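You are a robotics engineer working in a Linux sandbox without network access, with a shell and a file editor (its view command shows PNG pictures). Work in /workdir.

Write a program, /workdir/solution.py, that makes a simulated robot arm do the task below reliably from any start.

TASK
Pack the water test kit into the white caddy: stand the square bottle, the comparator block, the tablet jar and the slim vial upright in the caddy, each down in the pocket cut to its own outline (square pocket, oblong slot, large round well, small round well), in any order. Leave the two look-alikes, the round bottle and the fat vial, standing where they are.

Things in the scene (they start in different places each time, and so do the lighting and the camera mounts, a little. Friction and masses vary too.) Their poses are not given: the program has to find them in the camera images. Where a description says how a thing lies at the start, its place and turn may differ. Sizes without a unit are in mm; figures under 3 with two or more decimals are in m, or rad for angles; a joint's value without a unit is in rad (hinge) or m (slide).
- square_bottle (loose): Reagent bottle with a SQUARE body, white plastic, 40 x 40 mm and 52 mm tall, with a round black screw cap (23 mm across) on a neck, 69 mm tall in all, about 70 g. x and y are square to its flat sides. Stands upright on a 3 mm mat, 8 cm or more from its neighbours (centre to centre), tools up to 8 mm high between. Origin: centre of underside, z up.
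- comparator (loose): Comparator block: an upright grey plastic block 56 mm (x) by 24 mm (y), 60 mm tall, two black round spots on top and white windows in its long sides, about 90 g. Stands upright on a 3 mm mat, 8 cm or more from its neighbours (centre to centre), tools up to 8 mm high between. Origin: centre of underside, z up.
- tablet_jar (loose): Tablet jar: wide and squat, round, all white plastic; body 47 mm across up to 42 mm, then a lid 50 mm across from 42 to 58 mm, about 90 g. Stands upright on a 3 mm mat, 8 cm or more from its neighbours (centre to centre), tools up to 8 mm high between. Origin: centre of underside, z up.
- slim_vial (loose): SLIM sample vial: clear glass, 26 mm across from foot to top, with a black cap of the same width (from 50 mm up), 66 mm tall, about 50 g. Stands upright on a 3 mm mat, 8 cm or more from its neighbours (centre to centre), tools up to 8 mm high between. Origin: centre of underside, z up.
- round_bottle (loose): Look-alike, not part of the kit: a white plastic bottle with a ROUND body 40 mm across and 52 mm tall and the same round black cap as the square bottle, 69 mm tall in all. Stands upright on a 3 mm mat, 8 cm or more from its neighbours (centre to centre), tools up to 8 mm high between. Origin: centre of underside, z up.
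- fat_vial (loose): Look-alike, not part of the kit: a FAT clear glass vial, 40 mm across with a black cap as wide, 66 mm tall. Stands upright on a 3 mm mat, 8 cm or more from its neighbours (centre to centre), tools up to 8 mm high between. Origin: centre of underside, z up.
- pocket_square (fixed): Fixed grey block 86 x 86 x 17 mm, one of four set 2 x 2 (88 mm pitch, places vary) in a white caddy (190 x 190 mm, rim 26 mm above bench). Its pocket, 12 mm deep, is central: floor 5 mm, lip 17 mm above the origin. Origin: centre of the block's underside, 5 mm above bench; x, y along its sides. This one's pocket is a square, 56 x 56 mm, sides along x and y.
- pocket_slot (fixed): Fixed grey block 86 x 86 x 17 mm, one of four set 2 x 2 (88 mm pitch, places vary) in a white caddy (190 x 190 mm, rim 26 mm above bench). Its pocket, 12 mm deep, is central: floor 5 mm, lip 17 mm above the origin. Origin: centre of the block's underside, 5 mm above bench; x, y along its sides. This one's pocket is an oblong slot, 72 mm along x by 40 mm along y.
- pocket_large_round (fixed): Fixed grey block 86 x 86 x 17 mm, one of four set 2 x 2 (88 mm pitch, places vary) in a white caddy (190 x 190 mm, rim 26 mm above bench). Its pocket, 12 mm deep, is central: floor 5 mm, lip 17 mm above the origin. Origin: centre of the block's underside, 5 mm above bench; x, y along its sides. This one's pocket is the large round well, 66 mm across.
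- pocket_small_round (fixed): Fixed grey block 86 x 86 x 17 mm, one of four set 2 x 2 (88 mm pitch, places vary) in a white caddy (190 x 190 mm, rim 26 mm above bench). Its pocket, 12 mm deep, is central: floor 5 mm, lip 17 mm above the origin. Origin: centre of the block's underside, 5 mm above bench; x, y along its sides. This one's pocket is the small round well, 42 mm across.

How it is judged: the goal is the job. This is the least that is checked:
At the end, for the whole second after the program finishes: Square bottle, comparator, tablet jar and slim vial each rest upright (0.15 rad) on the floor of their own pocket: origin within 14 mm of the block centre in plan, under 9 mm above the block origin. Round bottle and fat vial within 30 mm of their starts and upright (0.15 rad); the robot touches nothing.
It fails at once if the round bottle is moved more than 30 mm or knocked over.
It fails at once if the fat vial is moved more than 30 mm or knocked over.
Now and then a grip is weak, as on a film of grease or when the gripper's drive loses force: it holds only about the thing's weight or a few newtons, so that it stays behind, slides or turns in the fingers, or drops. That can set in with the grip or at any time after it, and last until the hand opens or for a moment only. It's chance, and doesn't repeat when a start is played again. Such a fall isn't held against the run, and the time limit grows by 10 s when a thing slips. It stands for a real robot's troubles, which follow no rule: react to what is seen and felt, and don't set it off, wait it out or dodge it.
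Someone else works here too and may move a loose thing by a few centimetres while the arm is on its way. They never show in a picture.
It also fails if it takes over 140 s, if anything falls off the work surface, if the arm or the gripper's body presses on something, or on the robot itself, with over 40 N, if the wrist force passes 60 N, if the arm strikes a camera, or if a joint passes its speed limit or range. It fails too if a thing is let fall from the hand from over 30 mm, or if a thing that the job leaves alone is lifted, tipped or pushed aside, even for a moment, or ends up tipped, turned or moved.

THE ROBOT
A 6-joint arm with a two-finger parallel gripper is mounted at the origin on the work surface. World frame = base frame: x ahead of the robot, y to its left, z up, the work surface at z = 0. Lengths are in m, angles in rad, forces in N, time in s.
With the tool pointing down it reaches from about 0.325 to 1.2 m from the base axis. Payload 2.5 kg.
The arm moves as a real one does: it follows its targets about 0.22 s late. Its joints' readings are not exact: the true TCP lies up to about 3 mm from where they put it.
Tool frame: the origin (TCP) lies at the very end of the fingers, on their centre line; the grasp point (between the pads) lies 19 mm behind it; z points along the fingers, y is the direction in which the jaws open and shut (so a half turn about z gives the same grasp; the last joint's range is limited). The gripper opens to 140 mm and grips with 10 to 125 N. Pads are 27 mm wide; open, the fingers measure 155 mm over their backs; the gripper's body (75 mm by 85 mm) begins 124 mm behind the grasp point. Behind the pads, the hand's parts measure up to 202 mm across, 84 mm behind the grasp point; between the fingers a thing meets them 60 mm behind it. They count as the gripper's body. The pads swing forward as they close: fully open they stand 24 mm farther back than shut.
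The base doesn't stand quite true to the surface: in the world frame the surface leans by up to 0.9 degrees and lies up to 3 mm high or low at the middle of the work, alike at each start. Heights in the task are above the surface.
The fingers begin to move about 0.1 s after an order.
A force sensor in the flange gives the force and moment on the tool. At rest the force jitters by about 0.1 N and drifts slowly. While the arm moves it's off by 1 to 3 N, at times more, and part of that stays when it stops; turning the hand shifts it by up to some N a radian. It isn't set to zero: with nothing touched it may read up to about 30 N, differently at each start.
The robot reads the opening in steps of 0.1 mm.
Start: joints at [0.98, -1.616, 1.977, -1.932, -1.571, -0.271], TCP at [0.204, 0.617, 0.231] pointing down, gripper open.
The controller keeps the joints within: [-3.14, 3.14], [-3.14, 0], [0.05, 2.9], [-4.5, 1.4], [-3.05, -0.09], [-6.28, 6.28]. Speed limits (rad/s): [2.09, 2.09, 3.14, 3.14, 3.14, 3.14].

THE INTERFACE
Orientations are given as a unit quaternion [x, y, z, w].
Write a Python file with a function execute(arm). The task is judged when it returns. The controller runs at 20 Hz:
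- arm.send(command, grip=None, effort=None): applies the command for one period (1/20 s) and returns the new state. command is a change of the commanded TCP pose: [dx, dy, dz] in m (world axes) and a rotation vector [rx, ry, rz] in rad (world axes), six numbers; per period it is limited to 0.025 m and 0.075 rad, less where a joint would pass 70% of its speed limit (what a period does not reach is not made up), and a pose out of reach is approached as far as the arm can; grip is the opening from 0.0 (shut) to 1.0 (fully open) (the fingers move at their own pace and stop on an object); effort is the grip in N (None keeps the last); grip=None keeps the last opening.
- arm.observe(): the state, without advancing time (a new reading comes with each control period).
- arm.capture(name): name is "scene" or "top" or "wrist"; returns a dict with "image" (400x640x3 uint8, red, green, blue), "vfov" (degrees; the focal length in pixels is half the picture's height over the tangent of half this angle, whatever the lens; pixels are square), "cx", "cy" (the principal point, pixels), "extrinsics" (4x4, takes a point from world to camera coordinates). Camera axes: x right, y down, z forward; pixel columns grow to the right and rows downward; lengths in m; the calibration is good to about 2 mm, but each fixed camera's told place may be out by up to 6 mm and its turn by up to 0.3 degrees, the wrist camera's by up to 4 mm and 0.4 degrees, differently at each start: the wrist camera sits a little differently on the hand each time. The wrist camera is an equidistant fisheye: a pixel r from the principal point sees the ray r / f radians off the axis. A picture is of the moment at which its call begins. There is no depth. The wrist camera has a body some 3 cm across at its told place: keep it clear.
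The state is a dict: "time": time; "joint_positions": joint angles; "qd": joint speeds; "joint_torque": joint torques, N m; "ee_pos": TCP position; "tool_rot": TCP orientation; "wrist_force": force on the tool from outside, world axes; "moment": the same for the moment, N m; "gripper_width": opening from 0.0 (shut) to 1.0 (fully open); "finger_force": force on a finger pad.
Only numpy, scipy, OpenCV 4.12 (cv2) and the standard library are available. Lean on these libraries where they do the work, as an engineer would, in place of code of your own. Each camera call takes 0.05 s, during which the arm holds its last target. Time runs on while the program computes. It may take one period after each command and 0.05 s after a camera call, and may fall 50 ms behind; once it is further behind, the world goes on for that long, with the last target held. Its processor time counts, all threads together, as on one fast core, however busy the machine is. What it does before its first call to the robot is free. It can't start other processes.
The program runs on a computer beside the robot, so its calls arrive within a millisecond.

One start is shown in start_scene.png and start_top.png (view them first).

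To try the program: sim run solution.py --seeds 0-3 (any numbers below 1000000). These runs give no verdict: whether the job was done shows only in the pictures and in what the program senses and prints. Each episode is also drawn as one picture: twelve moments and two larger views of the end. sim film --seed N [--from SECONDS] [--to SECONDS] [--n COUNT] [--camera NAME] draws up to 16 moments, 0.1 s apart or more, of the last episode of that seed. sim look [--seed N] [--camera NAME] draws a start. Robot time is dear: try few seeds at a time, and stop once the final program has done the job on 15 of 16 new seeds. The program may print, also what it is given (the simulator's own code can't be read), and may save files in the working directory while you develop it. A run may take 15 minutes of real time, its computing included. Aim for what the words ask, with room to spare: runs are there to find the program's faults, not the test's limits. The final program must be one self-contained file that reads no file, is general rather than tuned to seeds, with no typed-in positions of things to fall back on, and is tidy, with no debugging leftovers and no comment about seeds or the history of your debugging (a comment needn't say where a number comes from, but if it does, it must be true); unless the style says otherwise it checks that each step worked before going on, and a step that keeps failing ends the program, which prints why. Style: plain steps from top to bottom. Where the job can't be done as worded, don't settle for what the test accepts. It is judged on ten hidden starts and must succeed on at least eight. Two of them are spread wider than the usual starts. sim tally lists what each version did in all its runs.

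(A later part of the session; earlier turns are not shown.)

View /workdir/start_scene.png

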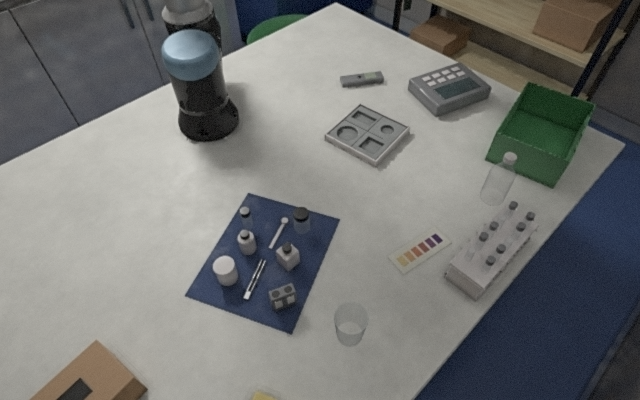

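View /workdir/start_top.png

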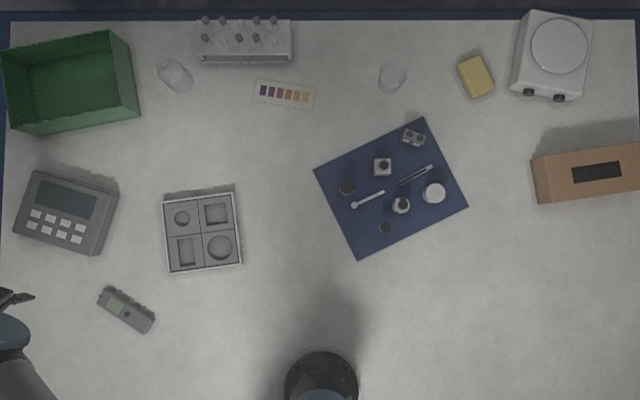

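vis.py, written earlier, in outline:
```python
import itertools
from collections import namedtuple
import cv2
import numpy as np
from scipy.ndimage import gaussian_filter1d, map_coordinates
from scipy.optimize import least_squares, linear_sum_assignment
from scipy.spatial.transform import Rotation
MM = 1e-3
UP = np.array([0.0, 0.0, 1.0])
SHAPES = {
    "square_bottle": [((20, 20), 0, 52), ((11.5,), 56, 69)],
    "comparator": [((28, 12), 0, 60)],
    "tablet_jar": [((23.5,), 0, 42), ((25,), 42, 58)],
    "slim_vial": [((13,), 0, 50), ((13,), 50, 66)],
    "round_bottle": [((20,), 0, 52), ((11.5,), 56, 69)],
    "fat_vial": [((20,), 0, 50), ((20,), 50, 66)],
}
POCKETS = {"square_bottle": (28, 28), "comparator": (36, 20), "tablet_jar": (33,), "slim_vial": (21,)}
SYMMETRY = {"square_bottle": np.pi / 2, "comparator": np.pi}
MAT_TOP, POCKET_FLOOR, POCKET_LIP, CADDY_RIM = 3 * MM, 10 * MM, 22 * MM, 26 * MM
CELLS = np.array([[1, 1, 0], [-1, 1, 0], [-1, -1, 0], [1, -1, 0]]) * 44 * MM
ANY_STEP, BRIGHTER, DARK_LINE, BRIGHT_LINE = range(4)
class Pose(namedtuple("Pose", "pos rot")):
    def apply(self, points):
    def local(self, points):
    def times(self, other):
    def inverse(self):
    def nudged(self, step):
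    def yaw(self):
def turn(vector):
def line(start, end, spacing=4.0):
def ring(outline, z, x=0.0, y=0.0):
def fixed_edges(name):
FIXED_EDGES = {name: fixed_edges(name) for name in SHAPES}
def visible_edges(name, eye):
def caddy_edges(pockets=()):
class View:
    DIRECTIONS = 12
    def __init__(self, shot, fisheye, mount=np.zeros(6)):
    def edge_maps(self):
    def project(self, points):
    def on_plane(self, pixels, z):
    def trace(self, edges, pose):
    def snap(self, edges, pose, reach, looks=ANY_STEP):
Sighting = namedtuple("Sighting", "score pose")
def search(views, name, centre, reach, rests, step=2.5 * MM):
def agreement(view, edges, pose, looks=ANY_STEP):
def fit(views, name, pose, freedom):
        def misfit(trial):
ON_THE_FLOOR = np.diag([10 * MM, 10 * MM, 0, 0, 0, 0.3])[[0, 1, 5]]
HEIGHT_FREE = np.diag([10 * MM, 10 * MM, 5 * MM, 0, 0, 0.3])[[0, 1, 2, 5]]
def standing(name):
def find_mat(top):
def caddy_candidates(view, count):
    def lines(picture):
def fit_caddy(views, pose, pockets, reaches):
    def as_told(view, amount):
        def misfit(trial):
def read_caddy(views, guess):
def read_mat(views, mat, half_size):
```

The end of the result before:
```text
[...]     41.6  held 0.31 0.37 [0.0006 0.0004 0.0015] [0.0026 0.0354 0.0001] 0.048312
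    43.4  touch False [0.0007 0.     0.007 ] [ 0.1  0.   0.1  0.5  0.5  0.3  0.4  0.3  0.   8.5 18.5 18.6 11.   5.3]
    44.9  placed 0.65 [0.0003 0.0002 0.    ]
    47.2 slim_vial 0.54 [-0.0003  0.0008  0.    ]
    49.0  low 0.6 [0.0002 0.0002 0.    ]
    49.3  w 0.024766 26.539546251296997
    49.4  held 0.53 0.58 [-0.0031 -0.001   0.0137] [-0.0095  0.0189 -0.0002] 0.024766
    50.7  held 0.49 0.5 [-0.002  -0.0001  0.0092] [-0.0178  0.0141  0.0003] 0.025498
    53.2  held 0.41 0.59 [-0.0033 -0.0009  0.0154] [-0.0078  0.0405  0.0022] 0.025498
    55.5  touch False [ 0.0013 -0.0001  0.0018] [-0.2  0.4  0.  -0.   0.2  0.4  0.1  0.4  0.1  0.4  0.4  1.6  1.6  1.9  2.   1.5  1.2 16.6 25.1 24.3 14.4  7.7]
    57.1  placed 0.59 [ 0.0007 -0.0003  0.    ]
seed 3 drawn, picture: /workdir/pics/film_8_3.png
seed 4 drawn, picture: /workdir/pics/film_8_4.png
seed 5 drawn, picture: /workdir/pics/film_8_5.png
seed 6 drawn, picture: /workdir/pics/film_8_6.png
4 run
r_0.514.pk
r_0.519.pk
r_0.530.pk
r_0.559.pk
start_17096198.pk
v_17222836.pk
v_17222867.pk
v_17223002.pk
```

```bash
cd /workdir; python3 -c "
import pickle,cv2,numpy as np
top,L,S=pickle.load(open('d/r_0.530.pk','rb'))
print(len(S));I=[s[1]['image'][100:400,150:450,::-1] for s in S[5:29]]
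cv2.imwrite('m.png',np.vstack([np.hstack(I[k:k+6]) for k in range(0,24,6)]))
for s,t in L:
  if 15.3<s['time']<17: print(round(s['time'],2),round(s['ee_pos'][2],4),round(s['gripper_width']*140,1),round(s['finger_force'],1))
import glob
for f in glob.glob('d/r_*'):
  L=pickle.load(open(f,'rb'))[1];print(f,[(round(s['time'],1),round(s['finger_force'],1)) for s,t in L if 0<s['finger_force']<20])
"; sim film --seed 5 --from 15.4 --to 17 --n 12 --camera wrist
```

View /workdir/m.png

View /workdir/pics/film_8_5.png

```text
29
15.34 0.0248 43.7 0.0
15.39 0.025 39.0 24.7
15.44 0.025 39.0 24.9
15.49 0.025 39.0 24.9
15.65 0.025 39.0 24.9
15.7 0.025 39.0 24.7
15.75 0.0254 39.0 24.7
15.8 0.0265 39.0 24.7
15.85 0.0286 39.0 24.7
15.9 0.032 39.0 24.7
15.95 0.0365 39.0 24.7
16.0 0.042 39.0 24.7
16.05 0.0483 39.0 24.7
16.1 0.055 39.0 24.7
16.15 0.062 39.0 24.7
16.2 0.0692 39.0 24.7
16.25 0.0765 39.0 24.7
16.3 0.0837 39.0 24.7
16.35 0.0907 39.0 24.7
16.4 0.097 39.0 24.7
16.45 0.1023 39.0 24.7
16.5 0.1065 39.0 24.7
16.55 0.1094 39.0 24.7
16.6 0.1114 39.0 24.7
16.65 0.1126 39.0 24.7
16.7 0.1134 39.0 24.7
16.75 0.1139 39.0 24.7
16.8 0.1142 39.0 24.7
16.9 0.1145 39.0 24.7
16.95 0.1146 39.0 24.7
d/r_0.519.pk [(15.7, 4.4), (15.8, 2.7), (15.8, 2.5), (15.9, 2.4), (15.9, 2.3), (16.0, 2.2), (16.0, 2.0), (16.1, 1.7), (16.1, 1.6), (16.2, 2.3), (16.3, 6.2), (16.3, 0.7), (23.7, 14.2)]
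d/r_0.530.pk []
d/r_0.559.pk [(36.7, 1.4), (48.9, 12.8), (49.0, 2.5), (49.0, 1.1), (49.1, 0.9)]
d/r_0.514.pk [(38.0, 1.0), (41.1, 19.0), (41.2, 8.8), (49.9, 12.7), (49.9, 10.2), (50.0, 9.9), (50.0, 9.8), (50.1, 9.8), (50.1, 9.8), (50.2, 9.8), (50.2, 9.8), (50.3, 9.8), (50.3, 9.8), (50.4, 9.8), (50.4, 9.8), (50.5, 9.8), (50.5, 9.8), (50.6, 9.8), (50.6, 9.8), (50.7, 9.8), (50.8, 9.8), (50.8, 9.8), (50.9, 9.8), (50.9, 9.8), (51.0, 9.8), (51.0, 9.8), (51.1, 9.8), (51.1, 9.8), (51.2, 9.8), (51.2, 9.8), (51.3, 9.8), (51.3, 9.8), (51.4, 9.8), (51.4, 9.8), (51.5, 9.8), (51.5, 9.8), (51.6, 9.8), (51.6, 9.8), (51.7, 9.8), (51.7, 9.8), (51.8, 9.8), (51.8, 9.8), (51.9, 9.8), (51.9, 9.8), (52.0, 9.8), (52.0, 9.8), (52.1, 9.8), (52.1, 9.8), (52.2, 9.8), (52.2, 9.8), (52.3, 9.8), (52.3, 9.8), (52.4, 9.8), (52.4, 9.8), (52.5, 9.8), (52.5, 9.8), (52.6, 9.8), (52.6, 9.8), (52.7, 9.8), (52.7, 9.8), (52.8, 9.8), (52.8, 9.8), (52.9, 9.8), (52.9, 9.8), (53.0, 9.8), (53.0, 9.8), (53.1, 9.8), (53.1, 9.8), (53.2, 9.8), (53.3, 9.8), (53.3, 9.8), (53.4, 9.8), (53.4, 9.8), (53.5, 9.8), (53.5, 9.8), (53.6, 9.8), (53.6, 9.8), (53.7, 9.8), (53.7, 9.8), (53.8, 9.8), (53.8, 9.8), (53.9, 9.8), (53.9, 9.8), (54.0, 9.8), (54.0, 9.8), (54.1, 9.8), (54.1, 9.8), (54.2, 9.8), (54.2, 9.8), (54.3, 9.8), (54.3, 9.8), (54.4, 9.8), (54.4, 9.8), (54.5, 9.8), (54.5, 9.8), (54.6, 9.8), (54.6, 9.8), (54.7, 9.8), (54.7, 9.8), (54.8, 9.8), (54.8, 9.8), (54.9, 9.8), (54.9, 9.8), (55.0, 10.0), (55.0, 9.9), (55.1, 9.8), (55.1, 9.8), (55.2, 9.8), (55.2, 9.8)]
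picture: /workdir/pics/part_0_5.png
```

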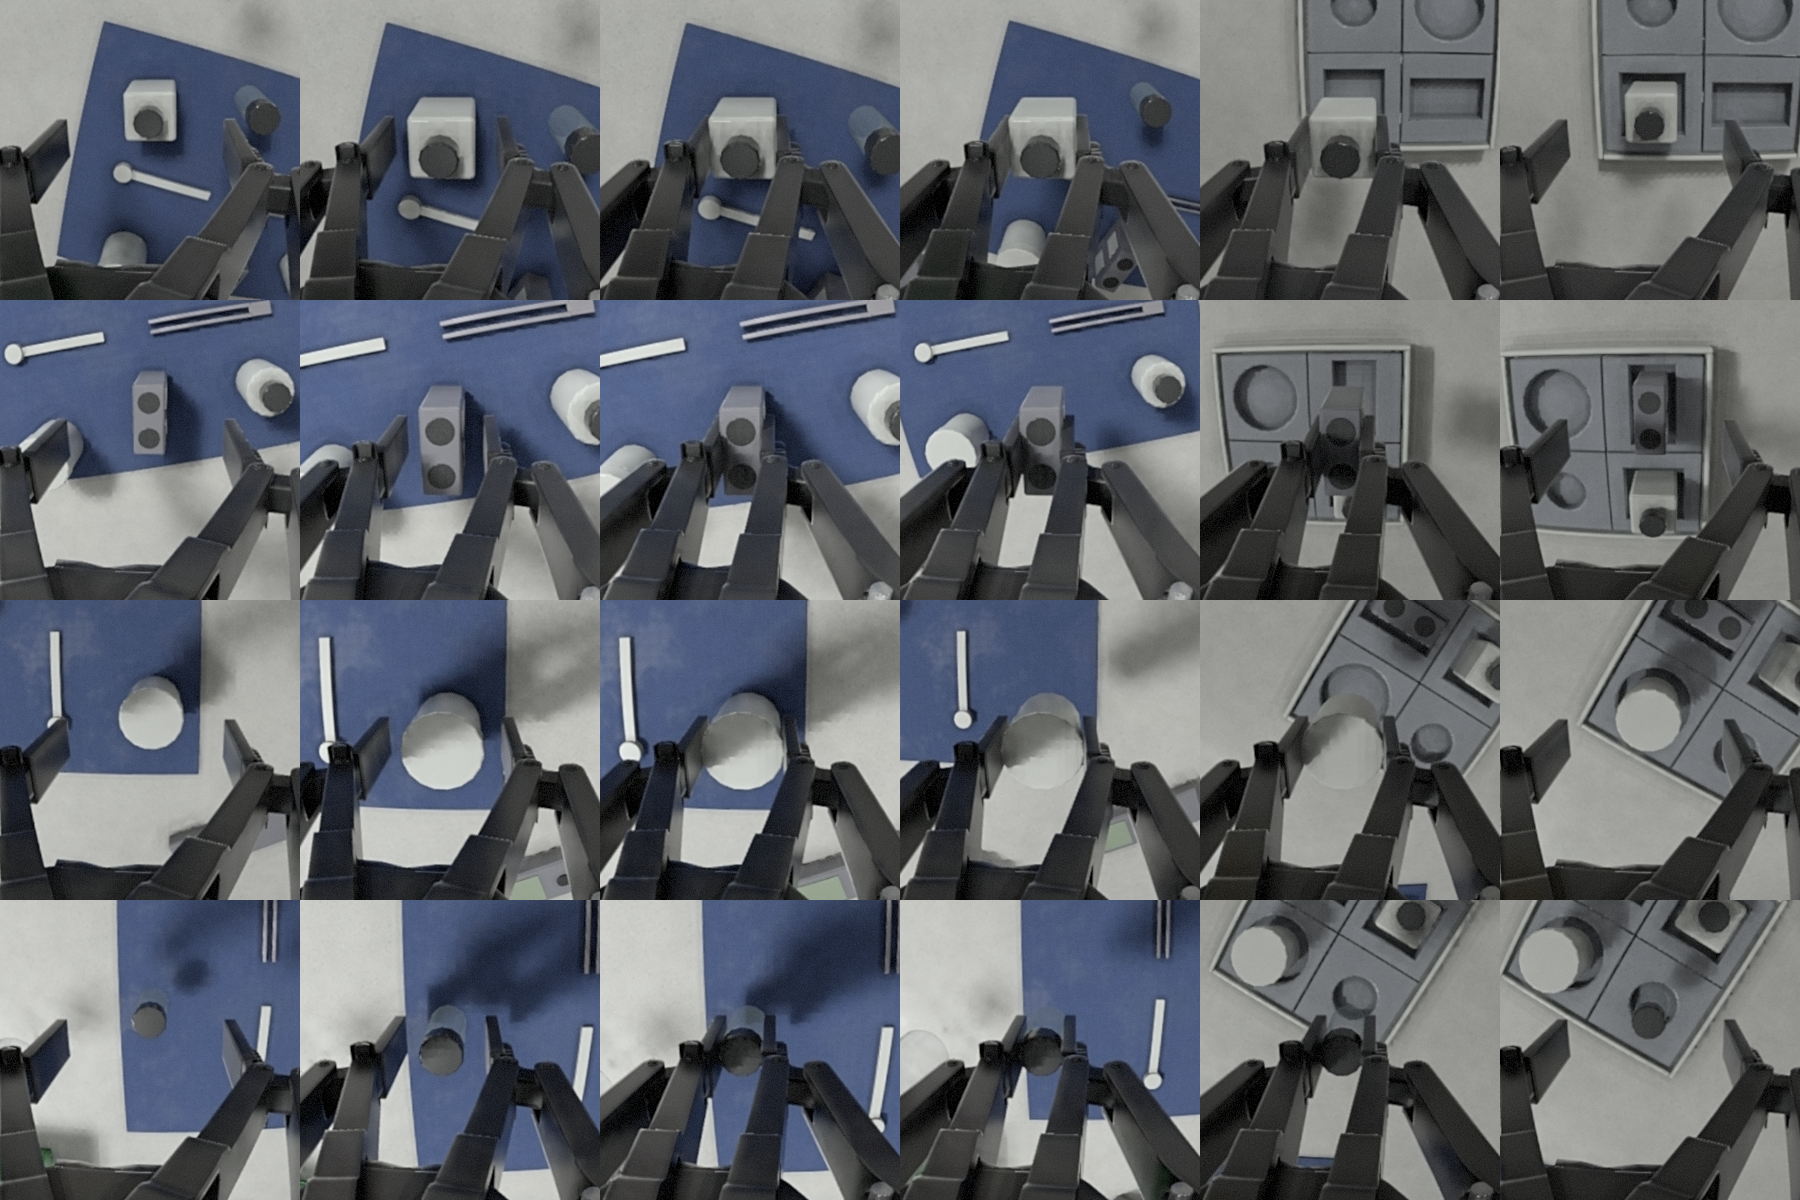

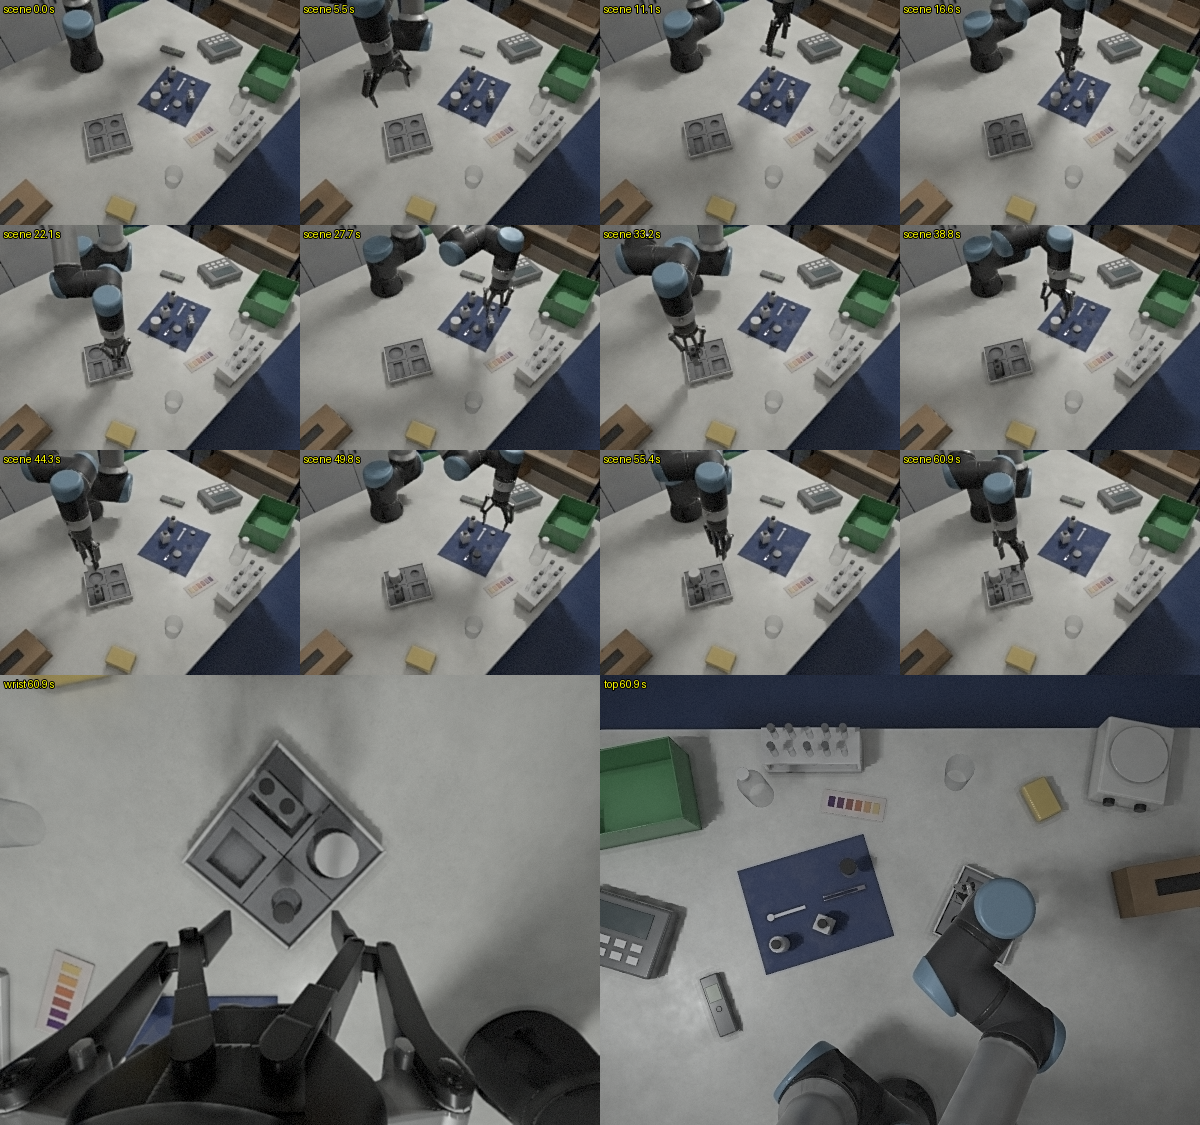

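```bash
cd /workdir; cat > t2.py <<'E'
from vis import *
import pickle,glob
np.set_printoptions(precision=3,suppress=True,linewidth=170)
O=[];M=[]
for f in sorted(glob.glob('d/r_*')):
    top,L,S=pickle.load(open(f,'rb'));tv=View(top,False);mat,hs=find_mat(tv);g=caddy_candidates(tv,1)[0].pose
    sc,cad,seats,mount=read_caddy([View(s[1],True) for s in S[:3]],g)
    V=[View(s[1],True,mount) for s in S]
    r=read_mat(V[3:5],mat,hs);p=r['comparator'].pose
    for v in V[3:5]:
        y=np.sign(p.local(v.camera.pos)[1])*12
        Z,X=np.mgrid[70:-10:-.25,-40:40:.25];q=v.project(p.apply(np.dstack([X,X*0+y,Z])*MM)).astype('f4')
        O.append(cv2.remap(v.colour,q[...,1],q[...,0],cv2.INTER_CUBIC)[...,::-1]*np.uint8(1))
    e=(tv.edginess.max(0)>.2).astype('u1')
    gx,gy=[cv2.Sobel(cv2.GaussianBlur(tv.light,(0,0),.8),cv2.CV_32F,i,1-i,scale=1/8) for i in (0,1)]
    e2=np.hypot(gx,gy)>.012
    M.append(np.hstack([tv.colour[...,::-1],np.dstack([e*255,e2*np.uint8(255),e*255])])[140:540])
cv2.imwrite('m.png',np.vstack([np.hstack(O[:4]),np.hstack(O[4:])]));cv2.imwrite('m1.png',np.vstack(M))
E
python3 t2.py
```

View /workdir/m.png

View /workdir/m1.png

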